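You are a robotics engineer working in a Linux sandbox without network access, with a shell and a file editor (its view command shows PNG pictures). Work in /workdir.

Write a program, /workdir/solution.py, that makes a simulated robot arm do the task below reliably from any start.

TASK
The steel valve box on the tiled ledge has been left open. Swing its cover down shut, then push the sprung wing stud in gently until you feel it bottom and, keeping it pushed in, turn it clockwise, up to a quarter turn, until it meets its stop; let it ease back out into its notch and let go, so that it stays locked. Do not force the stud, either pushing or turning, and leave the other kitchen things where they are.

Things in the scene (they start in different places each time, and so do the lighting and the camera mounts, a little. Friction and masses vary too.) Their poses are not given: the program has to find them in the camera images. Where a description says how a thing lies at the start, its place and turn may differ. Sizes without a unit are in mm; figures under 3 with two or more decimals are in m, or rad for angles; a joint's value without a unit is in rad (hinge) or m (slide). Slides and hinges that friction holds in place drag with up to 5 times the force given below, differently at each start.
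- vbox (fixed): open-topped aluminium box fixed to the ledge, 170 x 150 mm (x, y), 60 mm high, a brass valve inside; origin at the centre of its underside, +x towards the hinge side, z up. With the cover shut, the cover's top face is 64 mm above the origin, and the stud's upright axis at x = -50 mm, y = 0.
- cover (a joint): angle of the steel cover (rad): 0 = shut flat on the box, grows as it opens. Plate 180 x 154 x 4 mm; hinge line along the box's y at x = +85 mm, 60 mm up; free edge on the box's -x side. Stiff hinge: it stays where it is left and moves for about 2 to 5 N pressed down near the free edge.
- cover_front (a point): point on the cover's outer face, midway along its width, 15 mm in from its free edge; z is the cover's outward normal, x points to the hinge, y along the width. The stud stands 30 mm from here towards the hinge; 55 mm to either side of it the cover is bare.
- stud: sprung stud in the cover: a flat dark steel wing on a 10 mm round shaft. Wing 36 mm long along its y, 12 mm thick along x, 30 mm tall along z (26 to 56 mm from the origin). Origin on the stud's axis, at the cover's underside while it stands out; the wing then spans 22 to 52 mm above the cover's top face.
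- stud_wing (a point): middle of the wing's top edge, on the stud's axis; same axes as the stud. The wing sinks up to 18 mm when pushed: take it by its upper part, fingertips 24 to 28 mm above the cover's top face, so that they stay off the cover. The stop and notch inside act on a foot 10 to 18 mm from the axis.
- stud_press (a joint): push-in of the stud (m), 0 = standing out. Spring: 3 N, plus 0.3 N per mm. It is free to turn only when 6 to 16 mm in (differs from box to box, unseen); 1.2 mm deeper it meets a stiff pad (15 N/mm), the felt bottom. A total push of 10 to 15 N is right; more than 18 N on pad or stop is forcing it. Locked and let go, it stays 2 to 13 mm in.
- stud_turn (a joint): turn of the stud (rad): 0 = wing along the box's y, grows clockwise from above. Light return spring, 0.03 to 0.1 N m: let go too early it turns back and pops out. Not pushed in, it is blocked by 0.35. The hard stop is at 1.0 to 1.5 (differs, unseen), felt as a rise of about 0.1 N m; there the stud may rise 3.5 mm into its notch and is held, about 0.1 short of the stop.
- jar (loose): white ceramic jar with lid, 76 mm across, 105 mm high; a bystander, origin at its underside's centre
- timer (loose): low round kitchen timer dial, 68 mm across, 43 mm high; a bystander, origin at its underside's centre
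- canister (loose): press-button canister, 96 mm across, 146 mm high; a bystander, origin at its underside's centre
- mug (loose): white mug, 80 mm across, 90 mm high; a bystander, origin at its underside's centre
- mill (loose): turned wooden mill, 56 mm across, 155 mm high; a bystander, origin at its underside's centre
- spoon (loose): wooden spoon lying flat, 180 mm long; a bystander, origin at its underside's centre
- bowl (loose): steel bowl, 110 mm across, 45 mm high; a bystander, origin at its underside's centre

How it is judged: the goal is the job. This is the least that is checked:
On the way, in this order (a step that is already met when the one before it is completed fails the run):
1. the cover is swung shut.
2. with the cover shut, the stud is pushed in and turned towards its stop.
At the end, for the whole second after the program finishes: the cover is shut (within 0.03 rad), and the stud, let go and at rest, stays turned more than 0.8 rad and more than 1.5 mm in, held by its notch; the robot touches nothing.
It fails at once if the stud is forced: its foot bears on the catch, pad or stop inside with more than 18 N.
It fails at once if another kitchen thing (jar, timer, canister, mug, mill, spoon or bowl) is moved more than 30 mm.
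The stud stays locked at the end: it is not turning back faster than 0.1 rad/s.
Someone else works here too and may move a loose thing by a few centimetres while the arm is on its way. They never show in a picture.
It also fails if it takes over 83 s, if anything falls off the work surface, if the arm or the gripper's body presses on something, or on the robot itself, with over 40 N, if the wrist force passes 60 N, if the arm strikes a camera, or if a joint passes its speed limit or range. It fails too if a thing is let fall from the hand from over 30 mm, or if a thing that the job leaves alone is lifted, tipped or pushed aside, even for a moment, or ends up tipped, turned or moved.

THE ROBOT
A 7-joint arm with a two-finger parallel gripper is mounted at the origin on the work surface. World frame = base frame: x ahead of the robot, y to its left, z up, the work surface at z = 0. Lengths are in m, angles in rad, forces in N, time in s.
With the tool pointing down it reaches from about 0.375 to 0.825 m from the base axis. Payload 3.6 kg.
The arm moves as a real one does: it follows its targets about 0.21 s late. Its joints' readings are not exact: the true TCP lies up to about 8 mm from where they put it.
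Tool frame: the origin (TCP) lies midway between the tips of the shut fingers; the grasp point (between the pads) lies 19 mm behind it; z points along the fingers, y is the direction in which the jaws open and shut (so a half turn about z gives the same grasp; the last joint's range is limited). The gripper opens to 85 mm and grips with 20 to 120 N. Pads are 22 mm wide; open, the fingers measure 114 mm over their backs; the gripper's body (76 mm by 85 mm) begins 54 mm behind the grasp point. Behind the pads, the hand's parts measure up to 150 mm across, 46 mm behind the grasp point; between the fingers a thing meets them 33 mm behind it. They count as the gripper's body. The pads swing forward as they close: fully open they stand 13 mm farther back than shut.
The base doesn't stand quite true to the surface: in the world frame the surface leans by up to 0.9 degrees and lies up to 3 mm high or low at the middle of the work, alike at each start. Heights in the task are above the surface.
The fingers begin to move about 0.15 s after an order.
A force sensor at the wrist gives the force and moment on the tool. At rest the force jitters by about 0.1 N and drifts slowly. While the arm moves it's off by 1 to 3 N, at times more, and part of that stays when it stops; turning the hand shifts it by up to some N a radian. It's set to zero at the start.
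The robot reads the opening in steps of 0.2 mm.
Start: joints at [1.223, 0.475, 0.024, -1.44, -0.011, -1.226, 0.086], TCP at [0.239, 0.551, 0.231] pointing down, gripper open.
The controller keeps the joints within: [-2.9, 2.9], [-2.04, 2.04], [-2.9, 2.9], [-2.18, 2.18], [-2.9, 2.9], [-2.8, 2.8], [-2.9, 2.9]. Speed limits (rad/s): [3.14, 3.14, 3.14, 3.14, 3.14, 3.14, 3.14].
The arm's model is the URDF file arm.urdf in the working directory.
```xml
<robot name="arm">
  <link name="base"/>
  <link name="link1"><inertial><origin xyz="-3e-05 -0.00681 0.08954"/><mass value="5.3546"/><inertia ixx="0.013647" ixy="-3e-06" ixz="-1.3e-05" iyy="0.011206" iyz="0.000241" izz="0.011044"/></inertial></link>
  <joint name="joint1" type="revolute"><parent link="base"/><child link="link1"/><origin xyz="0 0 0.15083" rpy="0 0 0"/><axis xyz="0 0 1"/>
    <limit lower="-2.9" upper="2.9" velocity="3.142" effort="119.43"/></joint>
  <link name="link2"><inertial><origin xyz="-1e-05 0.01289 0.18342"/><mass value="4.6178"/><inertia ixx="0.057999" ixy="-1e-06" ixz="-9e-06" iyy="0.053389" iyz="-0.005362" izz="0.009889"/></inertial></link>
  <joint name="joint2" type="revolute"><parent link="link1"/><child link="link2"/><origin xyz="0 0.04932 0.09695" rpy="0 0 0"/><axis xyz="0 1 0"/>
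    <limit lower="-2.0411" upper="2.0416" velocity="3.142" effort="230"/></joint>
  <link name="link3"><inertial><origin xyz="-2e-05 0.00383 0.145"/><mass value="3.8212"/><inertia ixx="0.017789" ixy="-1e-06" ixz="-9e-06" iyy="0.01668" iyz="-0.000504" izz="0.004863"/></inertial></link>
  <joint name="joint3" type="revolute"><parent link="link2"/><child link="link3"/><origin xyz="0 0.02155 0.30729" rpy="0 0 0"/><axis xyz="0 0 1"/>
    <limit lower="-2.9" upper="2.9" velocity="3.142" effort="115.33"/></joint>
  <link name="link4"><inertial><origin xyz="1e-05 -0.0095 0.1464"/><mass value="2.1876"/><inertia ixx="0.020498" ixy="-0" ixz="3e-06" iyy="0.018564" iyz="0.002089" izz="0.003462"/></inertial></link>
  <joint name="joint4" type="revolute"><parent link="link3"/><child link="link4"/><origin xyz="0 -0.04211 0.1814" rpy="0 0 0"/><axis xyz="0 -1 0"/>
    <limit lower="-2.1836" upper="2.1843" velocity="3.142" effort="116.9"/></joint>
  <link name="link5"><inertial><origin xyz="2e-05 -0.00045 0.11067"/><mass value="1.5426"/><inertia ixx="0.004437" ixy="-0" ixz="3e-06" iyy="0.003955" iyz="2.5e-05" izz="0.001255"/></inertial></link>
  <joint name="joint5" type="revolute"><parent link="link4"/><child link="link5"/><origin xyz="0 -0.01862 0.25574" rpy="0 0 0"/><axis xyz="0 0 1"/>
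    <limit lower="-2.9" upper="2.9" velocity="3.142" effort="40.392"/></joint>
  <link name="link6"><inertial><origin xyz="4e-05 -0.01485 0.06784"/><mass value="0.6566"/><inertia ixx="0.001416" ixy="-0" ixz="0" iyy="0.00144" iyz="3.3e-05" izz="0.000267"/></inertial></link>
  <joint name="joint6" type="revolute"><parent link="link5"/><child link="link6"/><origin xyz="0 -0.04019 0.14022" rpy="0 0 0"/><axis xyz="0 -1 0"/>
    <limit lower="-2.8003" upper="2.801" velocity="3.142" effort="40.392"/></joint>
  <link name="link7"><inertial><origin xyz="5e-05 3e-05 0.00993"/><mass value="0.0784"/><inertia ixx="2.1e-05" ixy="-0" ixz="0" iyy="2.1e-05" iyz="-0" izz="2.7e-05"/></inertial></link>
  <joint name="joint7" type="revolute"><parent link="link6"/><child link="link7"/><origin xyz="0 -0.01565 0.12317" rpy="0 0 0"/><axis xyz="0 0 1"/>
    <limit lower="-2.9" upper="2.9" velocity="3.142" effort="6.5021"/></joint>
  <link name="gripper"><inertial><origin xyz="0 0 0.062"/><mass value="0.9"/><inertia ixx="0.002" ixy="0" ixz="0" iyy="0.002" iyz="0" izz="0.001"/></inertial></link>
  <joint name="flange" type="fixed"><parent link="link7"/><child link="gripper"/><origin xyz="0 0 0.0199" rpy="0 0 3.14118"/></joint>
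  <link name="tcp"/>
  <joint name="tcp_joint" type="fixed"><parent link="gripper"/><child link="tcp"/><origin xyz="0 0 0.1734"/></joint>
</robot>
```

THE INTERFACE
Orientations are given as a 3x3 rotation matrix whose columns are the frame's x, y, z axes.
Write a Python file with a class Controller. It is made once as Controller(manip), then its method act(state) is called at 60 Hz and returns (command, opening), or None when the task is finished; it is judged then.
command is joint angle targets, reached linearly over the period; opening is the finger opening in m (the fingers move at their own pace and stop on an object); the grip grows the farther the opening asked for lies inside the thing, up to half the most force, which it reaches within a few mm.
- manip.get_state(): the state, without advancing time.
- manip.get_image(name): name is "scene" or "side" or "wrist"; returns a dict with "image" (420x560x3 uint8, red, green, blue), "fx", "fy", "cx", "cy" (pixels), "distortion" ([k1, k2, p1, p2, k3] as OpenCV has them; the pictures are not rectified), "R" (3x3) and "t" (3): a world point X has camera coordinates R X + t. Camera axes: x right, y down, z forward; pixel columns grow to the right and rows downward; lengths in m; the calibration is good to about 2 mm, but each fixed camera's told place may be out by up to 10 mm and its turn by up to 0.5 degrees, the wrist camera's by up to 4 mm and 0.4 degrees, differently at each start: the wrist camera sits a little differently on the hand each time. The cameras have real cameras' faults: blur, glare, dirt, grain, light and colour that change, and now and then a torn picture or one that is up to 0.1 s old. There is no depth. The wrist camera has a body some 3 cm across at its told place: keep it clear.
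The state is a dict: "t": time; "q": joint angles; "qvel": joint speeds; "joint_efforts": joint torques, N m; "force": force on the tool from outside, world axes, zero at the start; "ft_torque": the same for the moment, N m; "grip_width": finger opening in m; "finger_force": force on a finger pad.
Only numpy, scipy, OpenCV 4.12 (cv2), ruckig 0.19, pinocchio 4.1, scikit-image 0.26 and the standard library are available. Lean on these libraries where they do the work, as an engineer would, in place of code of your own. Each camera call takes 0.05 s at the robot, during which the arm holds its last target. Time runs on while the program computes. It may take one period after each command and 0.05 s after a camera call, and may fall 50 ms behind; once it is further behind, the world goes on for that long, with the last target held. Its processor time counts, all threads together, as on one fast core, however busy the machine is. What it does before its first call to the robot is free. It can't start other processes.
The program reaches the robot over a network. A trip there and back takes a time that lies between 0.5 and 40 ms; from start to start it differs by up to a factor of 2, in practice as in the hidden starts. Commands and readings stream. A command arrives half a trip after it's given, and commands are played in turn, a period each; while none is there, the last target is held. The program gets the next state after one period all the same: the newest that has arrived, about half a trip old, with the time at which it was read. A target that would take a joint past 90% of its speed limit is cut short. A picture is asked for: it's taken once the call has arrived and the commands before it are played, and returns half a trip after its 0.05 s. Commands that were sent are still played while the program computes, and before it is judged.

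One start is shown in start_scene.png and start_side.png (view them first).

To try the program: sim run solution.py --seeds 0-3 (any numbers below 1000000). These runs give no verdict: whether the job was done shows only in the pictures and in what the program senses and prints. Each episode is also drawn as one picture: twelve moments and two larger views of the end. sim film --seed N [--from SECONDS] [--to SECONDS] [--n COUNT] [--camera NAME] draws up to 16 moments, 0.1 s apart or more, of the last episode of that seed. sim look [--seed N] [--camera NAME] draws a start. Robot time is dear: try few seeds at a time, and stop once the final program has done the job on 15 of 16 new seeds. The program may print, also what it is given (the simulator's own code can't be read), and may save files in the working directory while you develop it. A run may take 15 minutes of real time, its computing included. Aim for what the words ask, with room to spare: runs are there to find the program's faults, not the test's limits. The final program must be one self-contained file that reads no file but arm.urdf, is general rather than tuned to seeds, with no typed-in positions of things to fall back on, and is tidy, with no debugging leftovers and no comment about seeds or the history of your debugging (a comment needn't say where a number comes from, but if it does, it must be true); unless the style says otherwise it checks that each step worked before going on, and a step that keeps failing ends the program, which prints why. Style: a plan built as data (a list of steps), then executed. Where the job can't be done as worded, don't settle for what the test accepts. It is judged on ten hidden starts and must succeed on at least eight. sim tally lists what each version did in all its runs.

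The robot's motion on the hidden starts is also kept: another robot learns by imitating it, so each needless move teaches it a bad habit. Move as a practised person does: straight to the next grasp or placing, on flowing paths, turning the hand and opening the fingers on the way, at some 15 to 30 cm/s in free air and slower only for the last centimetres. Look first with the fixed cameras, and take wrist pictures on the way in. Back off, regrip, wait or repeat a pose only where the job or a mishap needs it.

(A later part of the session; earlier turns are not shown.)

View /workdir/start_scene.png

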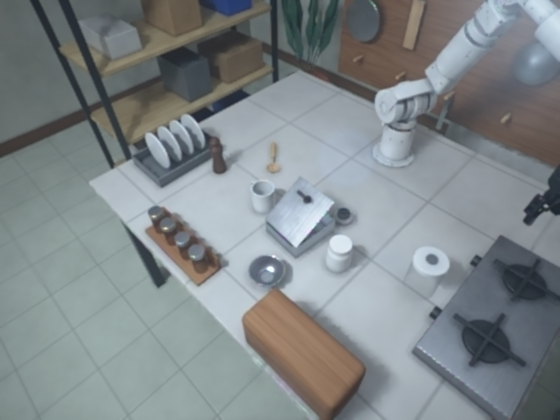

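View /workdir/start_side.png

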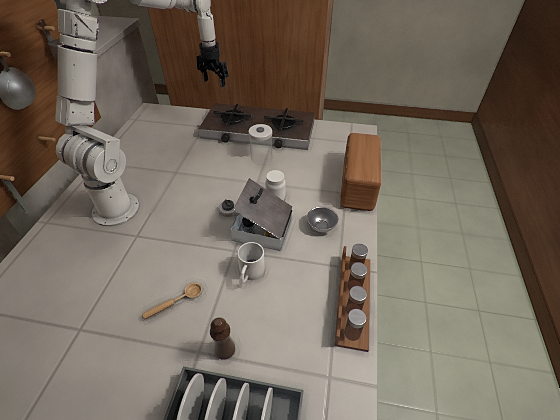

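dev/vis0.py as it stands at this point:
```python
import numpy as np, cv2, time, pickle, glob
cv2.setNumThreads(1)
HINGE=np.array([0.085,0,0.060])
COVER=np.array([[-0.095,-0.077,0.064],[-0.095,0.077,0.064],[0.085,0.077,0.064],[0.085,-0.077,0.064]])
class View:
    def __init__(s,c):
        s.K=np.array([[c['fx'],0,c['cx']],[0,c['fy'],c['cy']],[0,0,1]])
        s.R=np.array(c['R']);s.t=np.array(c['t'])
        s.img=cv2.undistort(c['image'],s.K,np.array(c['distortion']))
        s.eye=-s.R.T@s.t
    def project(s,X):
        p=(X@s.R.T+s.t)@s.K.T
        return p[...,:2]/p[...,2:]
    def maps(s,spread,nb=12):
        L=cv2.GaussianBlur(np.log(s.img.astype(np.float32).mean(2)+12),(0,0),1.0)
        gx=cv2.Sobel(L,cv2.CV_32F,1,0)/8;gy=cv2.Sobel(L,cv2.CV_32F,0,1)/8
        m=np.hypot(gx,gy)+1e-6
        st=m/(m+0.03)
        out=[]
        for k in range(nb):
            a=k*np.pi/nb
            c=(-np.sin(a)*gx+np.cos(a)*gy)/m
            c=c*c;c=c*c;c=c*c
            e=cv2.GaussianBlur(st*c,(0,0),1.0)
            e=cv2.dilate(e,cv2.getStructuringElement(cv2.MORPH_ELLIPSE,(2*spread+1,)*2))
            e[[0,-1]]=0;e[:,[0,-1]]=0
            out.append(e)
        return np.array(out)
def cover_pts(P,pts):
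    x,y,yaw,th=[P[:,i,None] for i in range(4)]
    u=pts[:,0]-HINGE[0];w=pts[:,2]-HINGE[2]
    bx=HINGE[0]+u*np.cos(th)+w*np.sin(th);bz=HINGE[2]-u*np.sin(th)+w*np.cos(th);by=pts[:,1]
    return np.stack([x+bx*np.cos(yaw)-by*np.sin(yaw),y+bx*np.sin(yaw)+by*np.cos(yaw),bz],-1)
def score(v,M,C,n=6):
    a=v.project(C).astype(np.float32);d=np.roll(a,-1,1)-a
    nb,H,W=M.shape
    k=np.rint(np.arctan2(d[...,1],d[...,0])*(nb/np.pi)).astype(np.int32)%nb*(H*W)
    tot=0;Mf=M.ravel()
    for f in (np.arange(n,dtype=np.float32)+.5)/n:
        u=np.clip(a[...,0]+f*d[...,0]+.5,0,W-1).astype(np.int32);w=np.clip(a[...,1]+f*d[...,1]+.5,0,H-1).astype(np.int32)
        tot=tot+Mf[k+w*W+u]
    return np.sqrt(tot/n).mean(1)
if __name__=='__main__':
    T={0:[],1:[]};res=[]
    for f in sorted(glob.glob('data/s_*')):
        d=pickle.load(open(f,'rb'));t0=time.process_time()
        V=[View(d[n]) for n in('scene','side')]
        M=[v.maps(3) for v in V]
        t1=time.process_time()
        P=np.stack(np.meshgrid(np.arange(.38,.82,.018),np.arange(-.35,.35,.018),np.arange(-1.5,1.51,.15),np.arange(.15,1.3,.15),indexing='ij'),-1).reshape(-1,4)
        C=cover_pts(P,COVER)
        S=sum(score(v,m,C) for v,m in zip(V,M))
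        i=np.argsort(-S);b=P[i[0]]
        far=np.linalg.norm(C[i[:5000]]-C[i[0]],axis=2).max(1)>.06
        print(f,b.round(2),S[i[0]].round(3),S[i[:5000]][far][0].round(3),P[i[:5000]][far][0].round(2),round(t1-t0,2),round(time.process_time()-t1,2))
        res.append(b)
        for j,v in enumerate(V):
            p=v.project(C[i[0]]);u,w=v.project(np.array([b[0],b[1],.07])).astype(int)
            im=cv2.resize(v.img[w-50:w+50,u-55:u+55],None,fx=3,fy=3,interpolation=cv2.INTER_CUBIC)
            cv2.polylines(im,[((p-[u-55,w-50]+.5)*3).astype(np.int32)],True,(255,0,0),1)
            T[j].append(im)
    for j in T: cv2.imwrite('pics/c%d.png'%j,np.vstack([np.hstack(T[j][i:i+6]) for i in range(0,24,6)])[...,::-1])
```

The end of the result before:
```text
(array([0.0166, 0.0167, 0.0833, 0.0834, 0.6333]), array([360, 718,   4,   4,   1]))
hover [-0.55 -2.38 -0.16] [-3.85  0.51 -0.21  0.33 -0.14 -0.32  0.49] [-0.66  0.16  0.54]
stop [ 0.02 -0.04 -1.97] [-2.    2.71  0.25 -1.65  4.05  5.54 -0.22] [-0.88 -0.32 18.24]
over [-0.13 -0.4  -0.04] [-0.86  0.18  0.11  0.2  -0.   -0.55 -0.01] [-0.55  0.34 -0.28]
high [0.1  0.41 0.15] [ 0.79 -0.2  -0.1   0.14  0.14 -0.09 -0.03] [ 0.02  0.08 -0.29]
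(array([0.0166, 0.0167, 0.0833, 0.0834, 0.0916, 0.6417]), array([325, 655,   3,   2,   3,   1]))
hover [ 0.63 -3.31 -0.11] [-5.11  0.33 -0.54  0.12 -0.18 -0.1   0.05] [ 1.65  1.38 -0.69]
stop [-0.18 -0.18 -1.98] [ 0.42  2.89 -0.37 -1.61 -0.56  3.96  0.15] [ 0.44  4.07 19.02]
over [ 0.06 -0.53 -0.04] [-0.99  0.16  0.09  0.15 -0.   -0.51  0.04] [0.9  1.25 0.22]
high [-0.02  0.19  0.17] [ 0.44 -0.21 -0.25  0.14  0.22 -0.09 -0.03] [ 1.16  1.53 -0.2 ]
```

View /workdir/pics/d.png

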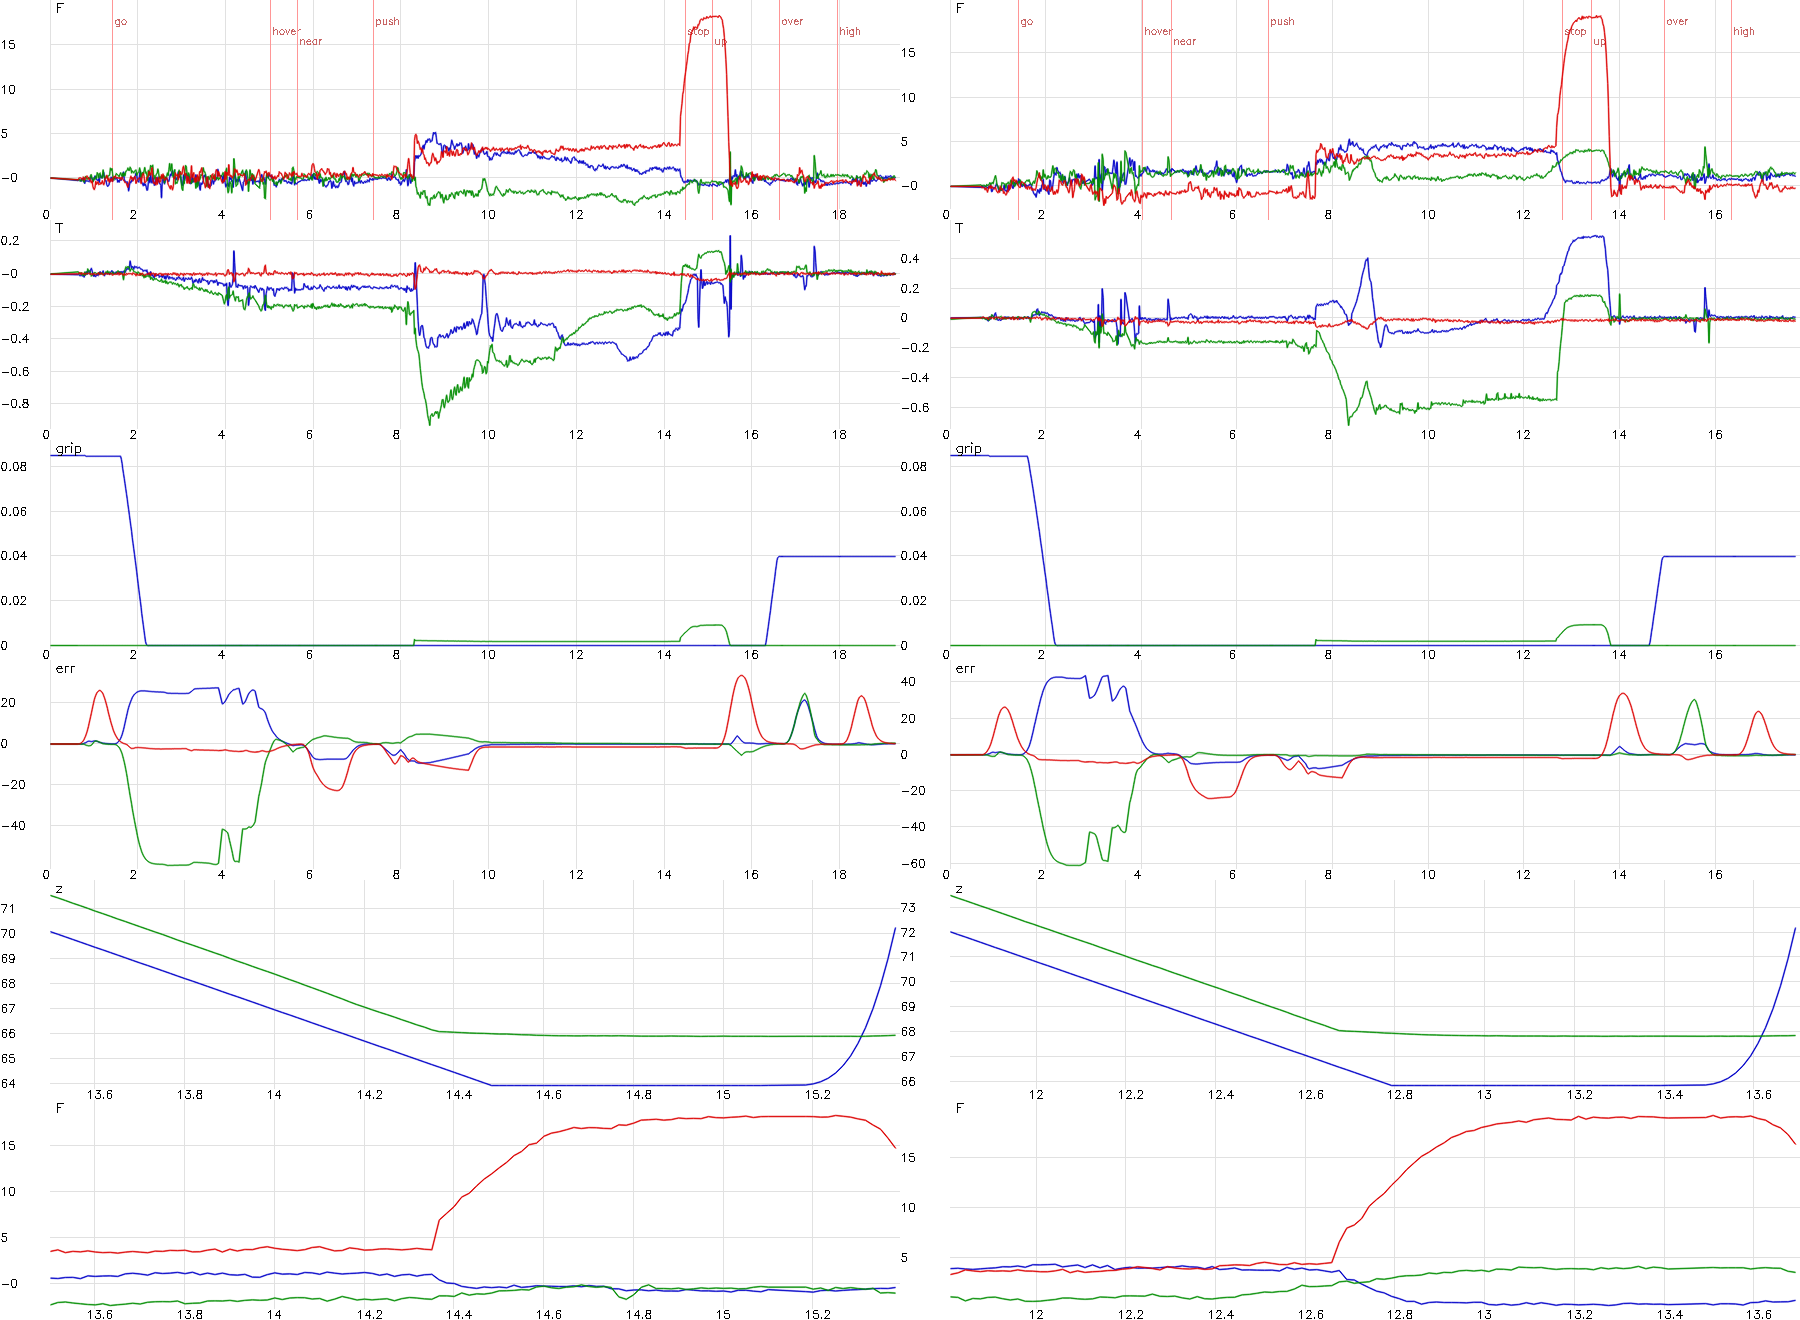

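```bash
cd /workdir; cat > dev/vision.py <<'E'
import cv2
import numpy as np
from scipy.ndimage import gaussian_filter1d
from scipy.spatial.transform import Rotation

cv2.setNumThreads(1)

# ---------------------------------------------------------------- geometry

HINGE = np.array([0.085, 0.0, 0.060])       # box frame
COVER_TOP = 0.064
STUD = np.array([-0.050, 0.0, COVER_TOP])   # where the stud's axis meets the shut cover's top face


def rectangle(x0, x1, half_y, z):
    return np.array([[x0, -half_y, z], [x1, -half_y, z], [x1, half_y, z], [x0, half_y, z]])


def ring(first, count):
    """Index pairs that join `count` consecutive vertices into a loop."""
    return [(first + i, first + (i + 1) % count) for i in range(count)]


PLATE = rectangle(-0.095, 0.085, 0.077, COVER_TOP)
WING = np.vstack([rectangle(-0.0058, 0.0058, 0.0177, z) for z in (0.0225, 0.0515)])
COLLAR = np.array([[0.014 * np.cos(a), 0.014 * np.sin(a), 0.001] for a in np.arange(16) * np.pi / 8])
WALLS = np.vstack([rectangle(-0.085, 0.085, 0.075, z) for z in (0.0, 0.060)])

# A box estimate is a vector: origin, turn about z, cover angle, stud turn, stud push-in.
X, Y, Z, YAW, OPEN, TURN, PRESS = range(7)


def rot_z(angle):
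    c, s = np.cos(angle), np.sin(angle)
    return np.array([[c, -s, 0], [s, c, 0], [0, 0, 1]])


def swing(points, angle):
    """Where points of the shut cover lie in the box frame when it is open by `angle`."""
    c, s = np.cos(angle), np.sin(angle)
    return (points - HINGE) @ np.array([[c, 0, -s], [0, 1, 0], [s, 0, c]]) + HINGE


def to_world(box, points):
    return points @ rot_z(box[YAW]).T + box[:3]


def box_vertices(box):
    """World positions of the plate's (0-3), wing's (4-11), collar's (12-27) and walls' (28-35) corners."""
    wing = WING @ rot_z(-box[TURN]).T + STUD - [0, 0, box[PRESS]]
    cover = swing(np.vstack([PLATE, wing, COLLAR + STUD]), box[OPEN])
    return to_world(box, np.vstack([cover, WALLS]))


# ---------------------------------------------------------------- vision

class View:
    """A rectified picture (log brightness) with its pinhole camera."""

    def __init__(self, picture, mount_error=(0, 0, 0)):
        self.K = np.array([[picture["fx"], 0, picture["cx"]], [0, picture["fy"], picture["cy"]], [0, 0, 1]])
        self.R = np.asarray(picture["R"])
        self.t = np.asarray(picture["t"]) + mount_error
        self.eye = -self.R.T @ self.t
        self.size = picture["image"].shape[1::-1]
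        maps = cv2.initUndistortRectifyMap(self.K, np.asarray(picture["distortion"], float), None,
                                           self.K, self.size, cv2.CV_16SC2)
        rectified = cv2.remap(picture["image"], *maps, cv2.INTER_LINEAR, borderMode=cv2.BORDER_REPLICATE)
        self.image = cv2.LUT(rectified, np.log(np.arange(256, dtype=np.float32) + 12))
        self.hidden = []        # convex outlines of what blocks the view

    def project(self, points, shift=0.0):
        p = (points @ self.R.T + self.t + shift) @ self.K.T
        return p[..., :2] / p[..., 2:]

    def profiles(self, centres, along, reach):
        """Edge contrast at -reach..reach pixels across each short piece of line."""
        across = along[:, ::-1] * [-1, 1] / np.linalg.norm(along, axis=1, keepdims=True)
        grid = (centres[:, None, None] + np.linspace(-0.4, 0.4, 7)[:, None, None] * along[:, None, None]
                + np.arange(-reach, reach + 1)[:, None] * across[:, None, None]).astype(np.float32)
        strips = cv2.remap(self.image, grid.reshape(-1, 2 * reach + 1, 2), None, cv2.INTER_LINEAR,
                           borderMode=cv2.BORDER_REPLICATE)
        strips = strips.reshape(len(centres), 7, -1, 3).mean(axis=1)
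        slope = gaussian_filter1d(strips, 1.0, axis=1, order=1, mode="nearest")
        return np.sqrt((slope ** 2).mean(axis=2)), across


def inside(points, outline):
    hull = cv2.convexHull(outline.astype(np.float32))
    return np.array([cv2.pointPolygonTest(hull, (float(u), float(v)), True) > -1.0 for u, v in points], bool)


def pieces(view, pixels, edges, blockers=()):
    """Cut edges into short pieces and keep those in sight: rows of (vertex, vertex, place, share)."""
    rows = []
    for i, j in edges:
        length = np.linalg.norm(pixels[j] - pixels[i])
        count = int(np.clip(length / 12, 1, 16))
        if length > 4:
            rows += [(i, j, (k + 0.5) / count, 1 / count) for k in range(count)]
    rows = np.array(rows).reshape(-1, 4)
    a, b = pixels[rows[:, 0].astype(int)], pixels[rows[:, 1].astype(int)]
    centres = a + rows[:, 2:3] * (b - a)
    seen = np.all((centres > 16) & (centres < np.subtract(view.size, 16)), axis=1)
    for outline in [*blockers, *view.hidden]:
        seen &= ~inside(centres, outline)
    return rows[seen]


def box_pieces(view, box, pixels):
    """The visible outlines of the cover, the stud and the box's walls, by part."""
    hull = 4 + cv2.convexHull(pixels[4:12].astype(np.float32), returnPoints=False).ravel()
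    eye = (view.eye - box[:3]) @ rot_z(box[YAW])
    facing = (eye[1] < -0.075, eye[0] > 0.085, eye[1] > 0.075, eye[0] < -0.085)
    walls = set()
    for (i, j), faces in zip(ring(28, 4), facing):
        if faces:
            walls |= {(i, j), (i, i + 4), (j, j + 4), (i + 4, j + 4)}
    return {"plate": pieces(view, pixels, ring(0, 4), [pixels[4:12]]),
            "wing": pieces(view, pixels, zip(hull, np.roll(hull, -1))),
            "collar": pieces(view, pixels, ring(12, 16), [pixels[4:12]]),
            "walls": pieces(view, pixels, sorted(walls), [pixels[:4]])}


def fit_edges(views, project, outline, start, sigma, tolerances):
    """Fit a wire model to the edges in the pictures, from coarse to fine.

    project(x, k) gives the model's vertices in view k and outline(x, k, pixels) its visible pieces by
    part. `start` and `sigma` are the prior (sigma 0 holds a parameter). The first round tries many draws
    from the prior; every round ends with reweighted least squares. Returns the parameters and, by part,
    how well picture edges support them (0 to 1).
    """
    start, sigma = np.asarray(start, float), np.asarray(sigma, float)
    basis = np.diag(sigma)[sigma > 0]
    state = np.zeros(len(basis))
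    for round_, tolerance in enumerate(tolerances):
        x = start + state @ basis
        reach = int(tolerance * (3 if round_ else 8)) + 2
        contrast, jacobian, parts = [], [], []
        for k, view in enumerate(views):
            pixels = project(x, k)
            moves = np.stack([project(x + 0.01 * b, k) - pixels for b in basis], axis=-1) / 0.01
            by_part = outline(x, k, pixels)
            rows = np.vstack(list(by_part.values()))
            if not len(rows):
                return start, dict.fromkeys(by_part, 0.0)
            i, j, place = rows[:, 0].astype(int), rows[:, 1].astype(int), rows[:, 2:3]
            span = pixels[j] - pixels[i]
            profile, across = view.profiles(pixels[i] + place * span, rows[:, 3:] * span, reach)
            contrast.append(profile)
            jacobian.append(np.einsum("nd,ndp->np", across, moves[i] + place[..., None] * (moves[j] - moves[i])))
            parts += [name for name, r in by_part.items() for _ in r]
        contrast, jacobian, parts = np.vstack(contrast), np.vstack(jacobian), np.array(parts)

        left, mid, right = contrast[:, :-2], contrast[:, 1:-1], contrast[:, 2:]
        strength = np.where((mid > left) & (mid >= right), mid ** 2 / (mid ** 2 + 0.015 ** 2), 0.0)
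        strength *= np.sqrt(mid / (contrast.max(axis=1, keepdims=True) + 1e-9))
        steps = np.arange(1 - reach, reach)
        offset = steps + np.clip(0.5 * (right - left) / np.maximum(2 * mid - left - right, 1e-9), -0.5, 0.5)
        every = np.arange(len(parts))

        change = np.zeros(len(basis))
        if round_ == 0:
            kernel = np.exp(-0.5 * ((steps[:, None] - steps) / tolerance) ** 2).astype(np.float32)
            response = (strength.astype(np.float32)[:, None] * kernel).max(axis=2)
            response[:, [0, -1]] = 0
            draws = 1.3 * np.random.default_rng(0).standard_normal((2500, len(basis)))
            columns = np.clip(draws @ jacobian.T + reach - 0.5, 0, len(steps) - 1).astype(int)
            change = draws[np.argmax(response[every, columns].mean(axis=1) - 0.004 * (draws ** 2).sum(axis=1))]
        for _ in range(4):
            vote = strength * np.exp(-0.5 * ((offset - (jacobian @ change)[:, None]) / tolerance) ** 2)
            best = vote.argmax(axis=1)
            support = vote[every, best]
            weighted = jacobian.T * support / (2 * tolerance ** 2)
            change = np.linalg.solve(weighted @ jacobian + np.eye(len(basis)),
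                                     weighted @ offset[every, best] - state)
        state = state + change
    quality = {name: float(support[parts == name].mean()) if name in parts else 0.0 for name in by_part}
    return start + state @ basis, quality


def fit_box(views, box, sigma, camera_sigma, tolerances):
    """Refine a box estimate; each camera may stand sideways off its told place by about camera_sigma."""
    def project(x, k):
        return views[k].project(box_vertices(x), np.append(x[7 + 2 * k:9 + 2 * k], 0))

    slack = np.full(2 * len(views), camera_sigma)
    x, quality = fit_edges(views, project, lambda x, k, pixels: box_pieces(views[k], x, pixels),
                           np.append(box, 0 * slack), np.append(sigma, slack), tolerances)
    return x[:7], quality


def edge_maps(view, bins=12):
    """For each edge direction, how strong an edge lies within three pixels."""
    grey = cv2.GaussianBlur(cv2.cvtColor(view.image, cv2.COLOR_RGB2GRAY), (0, 0), 1.0)
    gx, gy = (cv2.Sobel(grey, cv2.CV_32F, *d, scale=1 / 8) for d in ((1, 0), (0, 1)))
    size = cv2.magnitude(gx, gy) + 1e-6
    disc = cv2.getStructuringElement(cv2.MORPH_ELLIPSE, (7, 7))
    maps = np.zeros((bins, *grey.shape), np.float32)
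    for k in range(bins):
        angle = k * np.pi / bins
        agree = cv2.pow(cv2.addWeighted(gx, -np.sin(angle), gy, np.cos(angle), 0) / size, 8)
        edges = cv2.GaussianBlur(agree * size / (size + 0.03), (0, 0), 1.0)
        maps[k, 1:-1, 1:-1] = cv2.dilate(edges, disc)[1:-1, 1:-1]
    return maps


def outline_score(view, maps, corners):
    """How well each quadrilateral (n x 4 x 3) lies on picture edges."""
    bins, height, width = maps.shape
    p = corners.reshape(-1, 3) @ (view.K @ view.R).T.astype(np.float32) + (view.K @ view.t).astype(np.float32)
    u, v = ((p[:, i] / p[:, 2] + 0.5).reshape(-1, 4) for i in (0, 1))
    du, dv = np.roll(u, -1, axis=1) - u, np.roll(v, -1, axis=1) - v
    layer = np.rint(np.arctan2(dv, du) * (bins / np.pi)).astype(np.int32) % bins * (height * width)
    total = 0
    for place in (0.1, 0.3, 0.5, 0.7, 0.9):
        column = np.clip(u + place * du, 0, width - 1).astype(np.int32)
        row = np.clip(v + place * dv, 0, height - 1).astype(np.int32)
        total = total + maps.take(layer + row * width + column)
    return np.sqrt(total / 5).mean(axis=1)


def find_box(views):
    """Search the arm's reach in front of it for the cover's outline; fit the likeliest places, keep the best."""
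    places = np.mgrid[0.36:0.80:0.018, -0.36:0.36:0.018, 0:1].reshape(3, -1).T
    places = places[np.linalg.norm(places, axis=1) < 0.825]
    shapes = np.mgrid[-1.2:1.21:0.15, 0.15:1.3:0.15].reshape(2, -1).T
    outlines = np.array([swing(PLATE, angle) @ rot_z(yaw).T for yaw, angle in shapes])
    corners = (outlines[:, None] + places[:, None]).astype(np.float32).reshape(-1, 4, 3)
    score = sum(outline_score(view, edge_maps(view), corners) for view in views)
    order = np.argsort(-score)[:3000]
    fits = []
    while len(order) and len(fits) < 10:
        shape, place = divmod(order[0], len(places))
        fits.append(fit_box(views, np.r_[places[place], shapes[shape], 0, 0],
                            [0.012, 0.012, 0.002, 0.08, 0.08, 0, 0], 0.008, (2.0, 1.5, 1.0)))
        order = order[np.linalg.norm(corners[order] - corners[order[0]], axis=2).max(axis=1) > 0.035]
    fits.sort(key=lambda f: -(2 * f[1]["plate"] + f[1]["walls"] + 0.5 * f[1]["wing"]))
    return fits
E
cat > dev/tfix.py <<'E'
import sys;sys.path.insert(0,'dev')
from vision import *
import pickle,glob,time
np.set_printoptions(precision=3,suppress=True,linewidth=200)
def draw(v,box,scale=1,crop=None):
    im=np.clip(np.exp(v.image)-12,0,255).astype(np.uint8);px=v.project(box_vertices(box));o=np.zeros(2)
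    if crop:
        u,w=v.project(box[:3]+[0,0,.07]).astype(int);im=im[w-50:w+50,u-55:u+55];o=np.array([u-55,w-50])
    im=cv2.resize(im,None,fx=scale,fy=scale,interpolation=cv2.INTER_CUBIC)
    for n,r in box_pieces(v,box,px).items():
        for i,j,f,s in r:
            a,b=px[int(i)],px[int(j)];P=[((a+(f+k*s)*(b-a)-o+.5)*scale-.5)*8 for k in(-.3,.3)]
            cv2.line(im,tuple(P[0].astype(int)),tuple(P[1].astype(int)),(255,0,0),1,cv2.LINE_AA,3)
    return im
Q=lambda q:2*q['plate']+q['walls']+.5*q['wing']
if __name__=='__main__':
  T={0:[],1:[]}
  for f in sorted(glob.glob('data/s_*')):
    d=pickle.load(open(f,'rb'));t0=time.process_time()
    V=[View(d[n]) for n in('scene','side')];F=find_box(V);b,q=F[0]
    dist=[np.linalg.norm(box_vertices(x)[:4]-box_vertices(b)[:4],axis=1).max() for x,_ in F]
    alt=[(round(Q(k[1]),2),round(dd,3)) for k,dd in zip(F,dist) if dd>.02][:1]
    print(f[7:10],b[:5],np.array(list(q.values())),round(Q(q),2),sum(dd<=.02 for dd in dist),alt,round(time.process_time()-t0,2))
    for j in T:T[j].append(draw(V[j],b,3,True))
  for j in T: cv2.imwrite('pics/c%d.png'%j,np.vstack([np.hstack(T[j][i:i+6]) for i in range(0,24,6)])[...,::-1])
E
OMP_NUM_THREADS=1 python3 dev/tfix.py
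```

View /workdir/pics/c1.png

```text
000 [ 0.583 -0.091  0.    -0.393  0.67 ] [0.782 0.652 0.    0.565] 2.45 5 [(1.84, np.float64(0.035))] 1.09
001 [ 0.597  0.161 -0.     0.059  0.487] [0.714 0.66  0.    0.538] 2.3 3 [(1.93, np.float64(0.02))] 0.91
002 [ 0.554 -0.086 -0.     0.156  0.417] [0.807 0.888 0.    0.722] 2.78 7 [(2.14, np.float64(0.022))] 0.75
003 [ 0.58  -0.044  0.    -0.28   0.436] [0.767 0.856 0.    0.557] 2.52 7 [(1.97, np.float64(0.022))] 0.85
004 [ 0.557  0.12   0.    -0.126  0.783] [0.841 0.62  0.    0.418] 2.41 6 [(2.25, np.float64(0.021))] 0.83
005 [ 0.545  0.097 -0.    -0.101  0.574] [0.783 0.694 0.    0.727] 2.64 6 [(1.77, np.float64(0.081))] 0.78
006 [ 0.501  0.018  0.    -0.629  0.674] [0.849 0.746 0.    0.666] 2.74 7 [(1.71, np.float64(0.042))] 0.82
007 [ 0.581  0.089  0.    -0.067  0.45 ] [0.803 0.739 0.    0.626] 2.6 5 [(2.12, np.float64(0.02))] 0.8
008 [ 0.528  0.139 -0.     0.572  0.679] [0.777 0.811 0.    0.617] 2.58 3 [(2.13, np.float64(0.042))] 0.76
009 [ 0.534 -0.155 -0.    -0.352  0.807] [0.844 0.514 0.    0.545] 2.49 5 [(1.99, np.float64(0.025))] 0.81
010 [ 0.621 -0.056  0.    -0.469  0.537] [0.774 0.67  0.    0.572] 2.45 5 [(1.8, np.float64(0.082))] 0.82
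011 [ 0.506 -0.089  0.    -0.331  0.802] [0.808 0.549 0.    0.569] 2.46 6 [(1.84, np.float64(0.053))] 0.79
012 [ 0.5    0.115  0.    -0.128  0.783] [0.855 0.635 0.    0.565] 2.59 7 [(1.98, np.float64(0.049))] 0.82
013 [ 0.596 -0.037 -0.    -0.06   0.598] [0.873 0.791 0.    0.552] 2.69 7 [(1.72, np.float64(0.05))] 0.7
014 [ 0.564  0.032 -0.     0.059  0.447] [0.885 0.877 0.    0.732] 2.94 6 [(1.83, np.float64(0.07))] 0.96
015 [ 0.515 -0.013 -0.    -0.608  0.49 ] [0.763 0.809 0.    0.681] 2.61 6 [(1.9, np.float64(0.071))] 0.69
016 [ 0.607 -0.112 -0.    -0.064  0.559] [0.765 0.582 0.    0.6  ] 2.42 5 [(1.95, np.float64(0.027))] 0.72
017 [ 0.471  0.114 -0.     0.448  0.688] [0.69  0.793 0.    0.607] 2.38 4 [(2.02, np.float64(0.098))] 0.7
018 [0.509 0.084 0.    0.087 0.674] [0.774 0.783 0.    0.698] 2.64 5 [(1.96, np.float64(0.103))] 0.7
019 [0.594 0.066 0.    0.004 0.549] [0.721 0.761 0.    0.609] 2.43 5 [(2.05, np.float64(0.021))] 0.72
020 [0.581 0.053 0.    0.337 0.781] [0.767 0.777 0.    0.658] 2.58 4 [(1.93, np.float64(0.027))] 0.78
021 [ 0.607 -0.019 -0.    -0.52   0.584] [0.855 0.772 0.    0.64 ] 2.74 6 [(2.0, np.float64(0.022))] 0.77
022 [ 0.526 -0.163 -0.    -0.389  0.74 ] [0.876 0.736 0.    0.604] 2.72 4 [(1.89, np.float64(0.216))] 0.8
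023 [ 0.514 -0.063 -0.    -0.396  0.694] [0.846 0.895 0.    0.685] 2.82 5 [(1.92, np.float64(0.03))] 0.81
```

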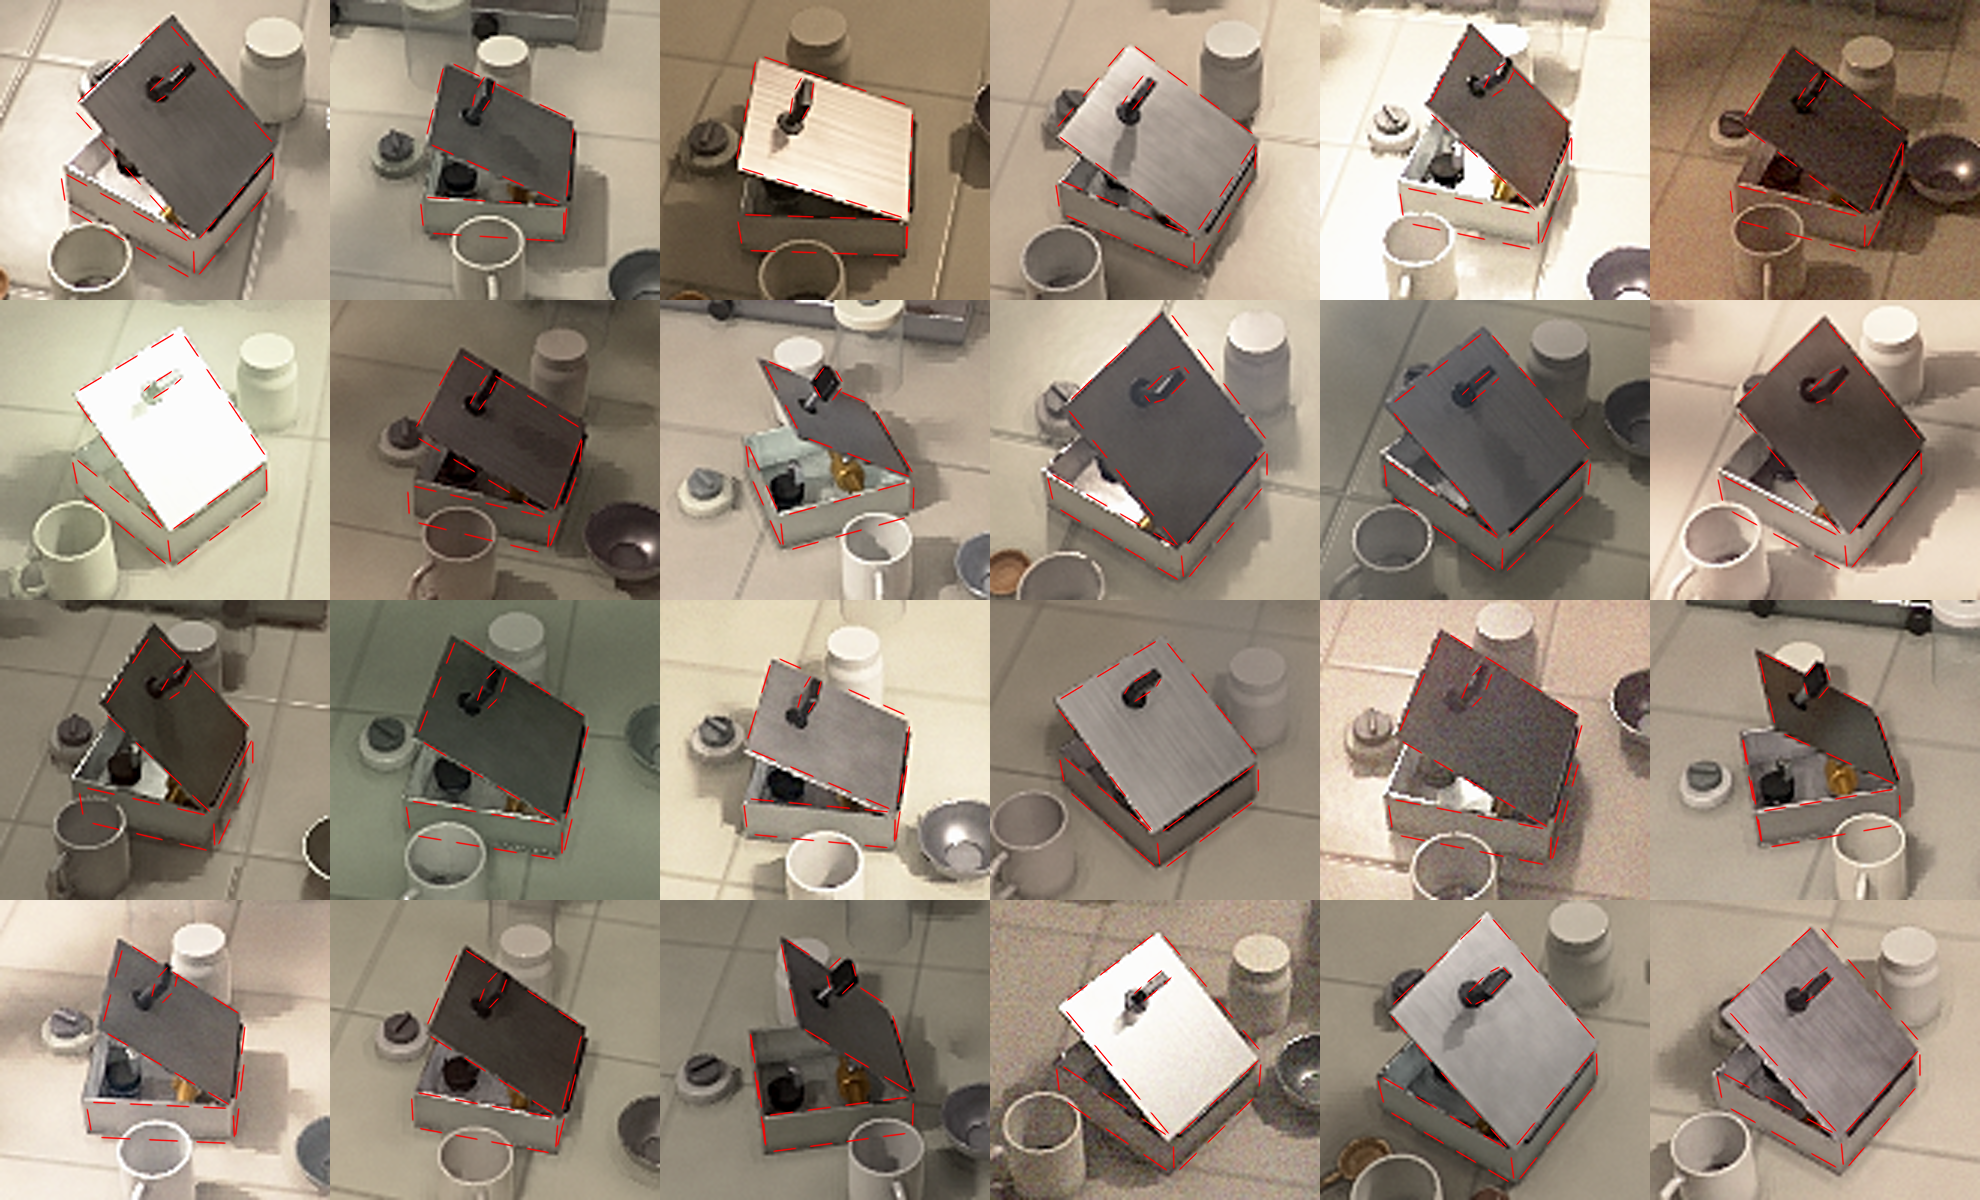

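```bash
cd /workdir; cat > dev/tfing.py <<'E'
import sys;sys.path.insert(0,'dev')
from tfix import *
import pinocchio as pin
m=pin.buildModelFromUrdf('arm.urdf');D=m.createData();fid=m.getFrameId('tcp')
def fk(q):
    pin.framesForwardKinematics(m,D,q);T=D.oMf[fid];return T.translation.copy(),T.rotation.copy()
if __name__=='__main__':
  A=[];sh=[]
  for f in sorted(glob.glob('data/s_*')):
    d=pickle.load(open(f,'rb'));v=View(d['wrist']);g=v.image.mean(2)[270:400,60:480];g=np.clip((g-np.median(g[:20]))/(np.median(g[:20])-np.percentile(g,8)),-1.2,0.1).astype(np.float32)
    if not A: ref=g
    W=np.eye(2,3,dtype=np.float32);s,_=cv2.phaseCorrelate(cv2.Laplacian(cv2.GaussianBlur(ref,(0,0),2),-1),cv2.Laplacian(cv2.GaussianBlur(g,(0,0),2),-1));W[:,2]=s
    _,W=cv2.findTransformECC(ref,g,W,cv2.MOTION_AFFINE);A.append(g);sh.append(W)
  mean=np.mean(sh,0);print(mean,np.std([w@[200,50,1] for w in sh],0))
  H=lambda w:np.vstack([w,[0,0,1]])
  I=np.mean([cv2.warpAffine(g,(H(w)@np.linalg.inv(H(mean)))[:2],g.shape[::-1],flags=cv2.WARP_INVERSE_MAP|1,borderMode=1) for g,w in zip(A,sh)],0)
  im=cv2.cvtColor(cv2.resize(((I+1.2)/1.3*255).astype(np.uint8),None,fx=4,fy=4,interpolation=cv2.INTER_CUBIC),cv2.COLOR_GRAY2BGR)
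  p,R=fk(d['state2']['q'])
  for s in(1,-1):
    P=np.array([[x,s*y,z] for x in(-.011,.011) for y in(.0427,.0502) for z in(-.013,-.0505)])
    px=((v.project(P@R.T+p)-[60,270]+.5)*4).astype(int)
    for i in range(8):
      for b in(1,2,4):
        if not i&b: cv2.line(im,tuple(px[i]),tuple(px[i|b]),(0,0,255),1)
  cv2.imwrite('pics/w.png',im)
E
python3 dev/tfing.py
```

View /workdir/pics/w.png

```text
[[ 1.     0.01  -5.972]
 [ 0.009  0.993 -5.641]] [9.569 4.572]
```

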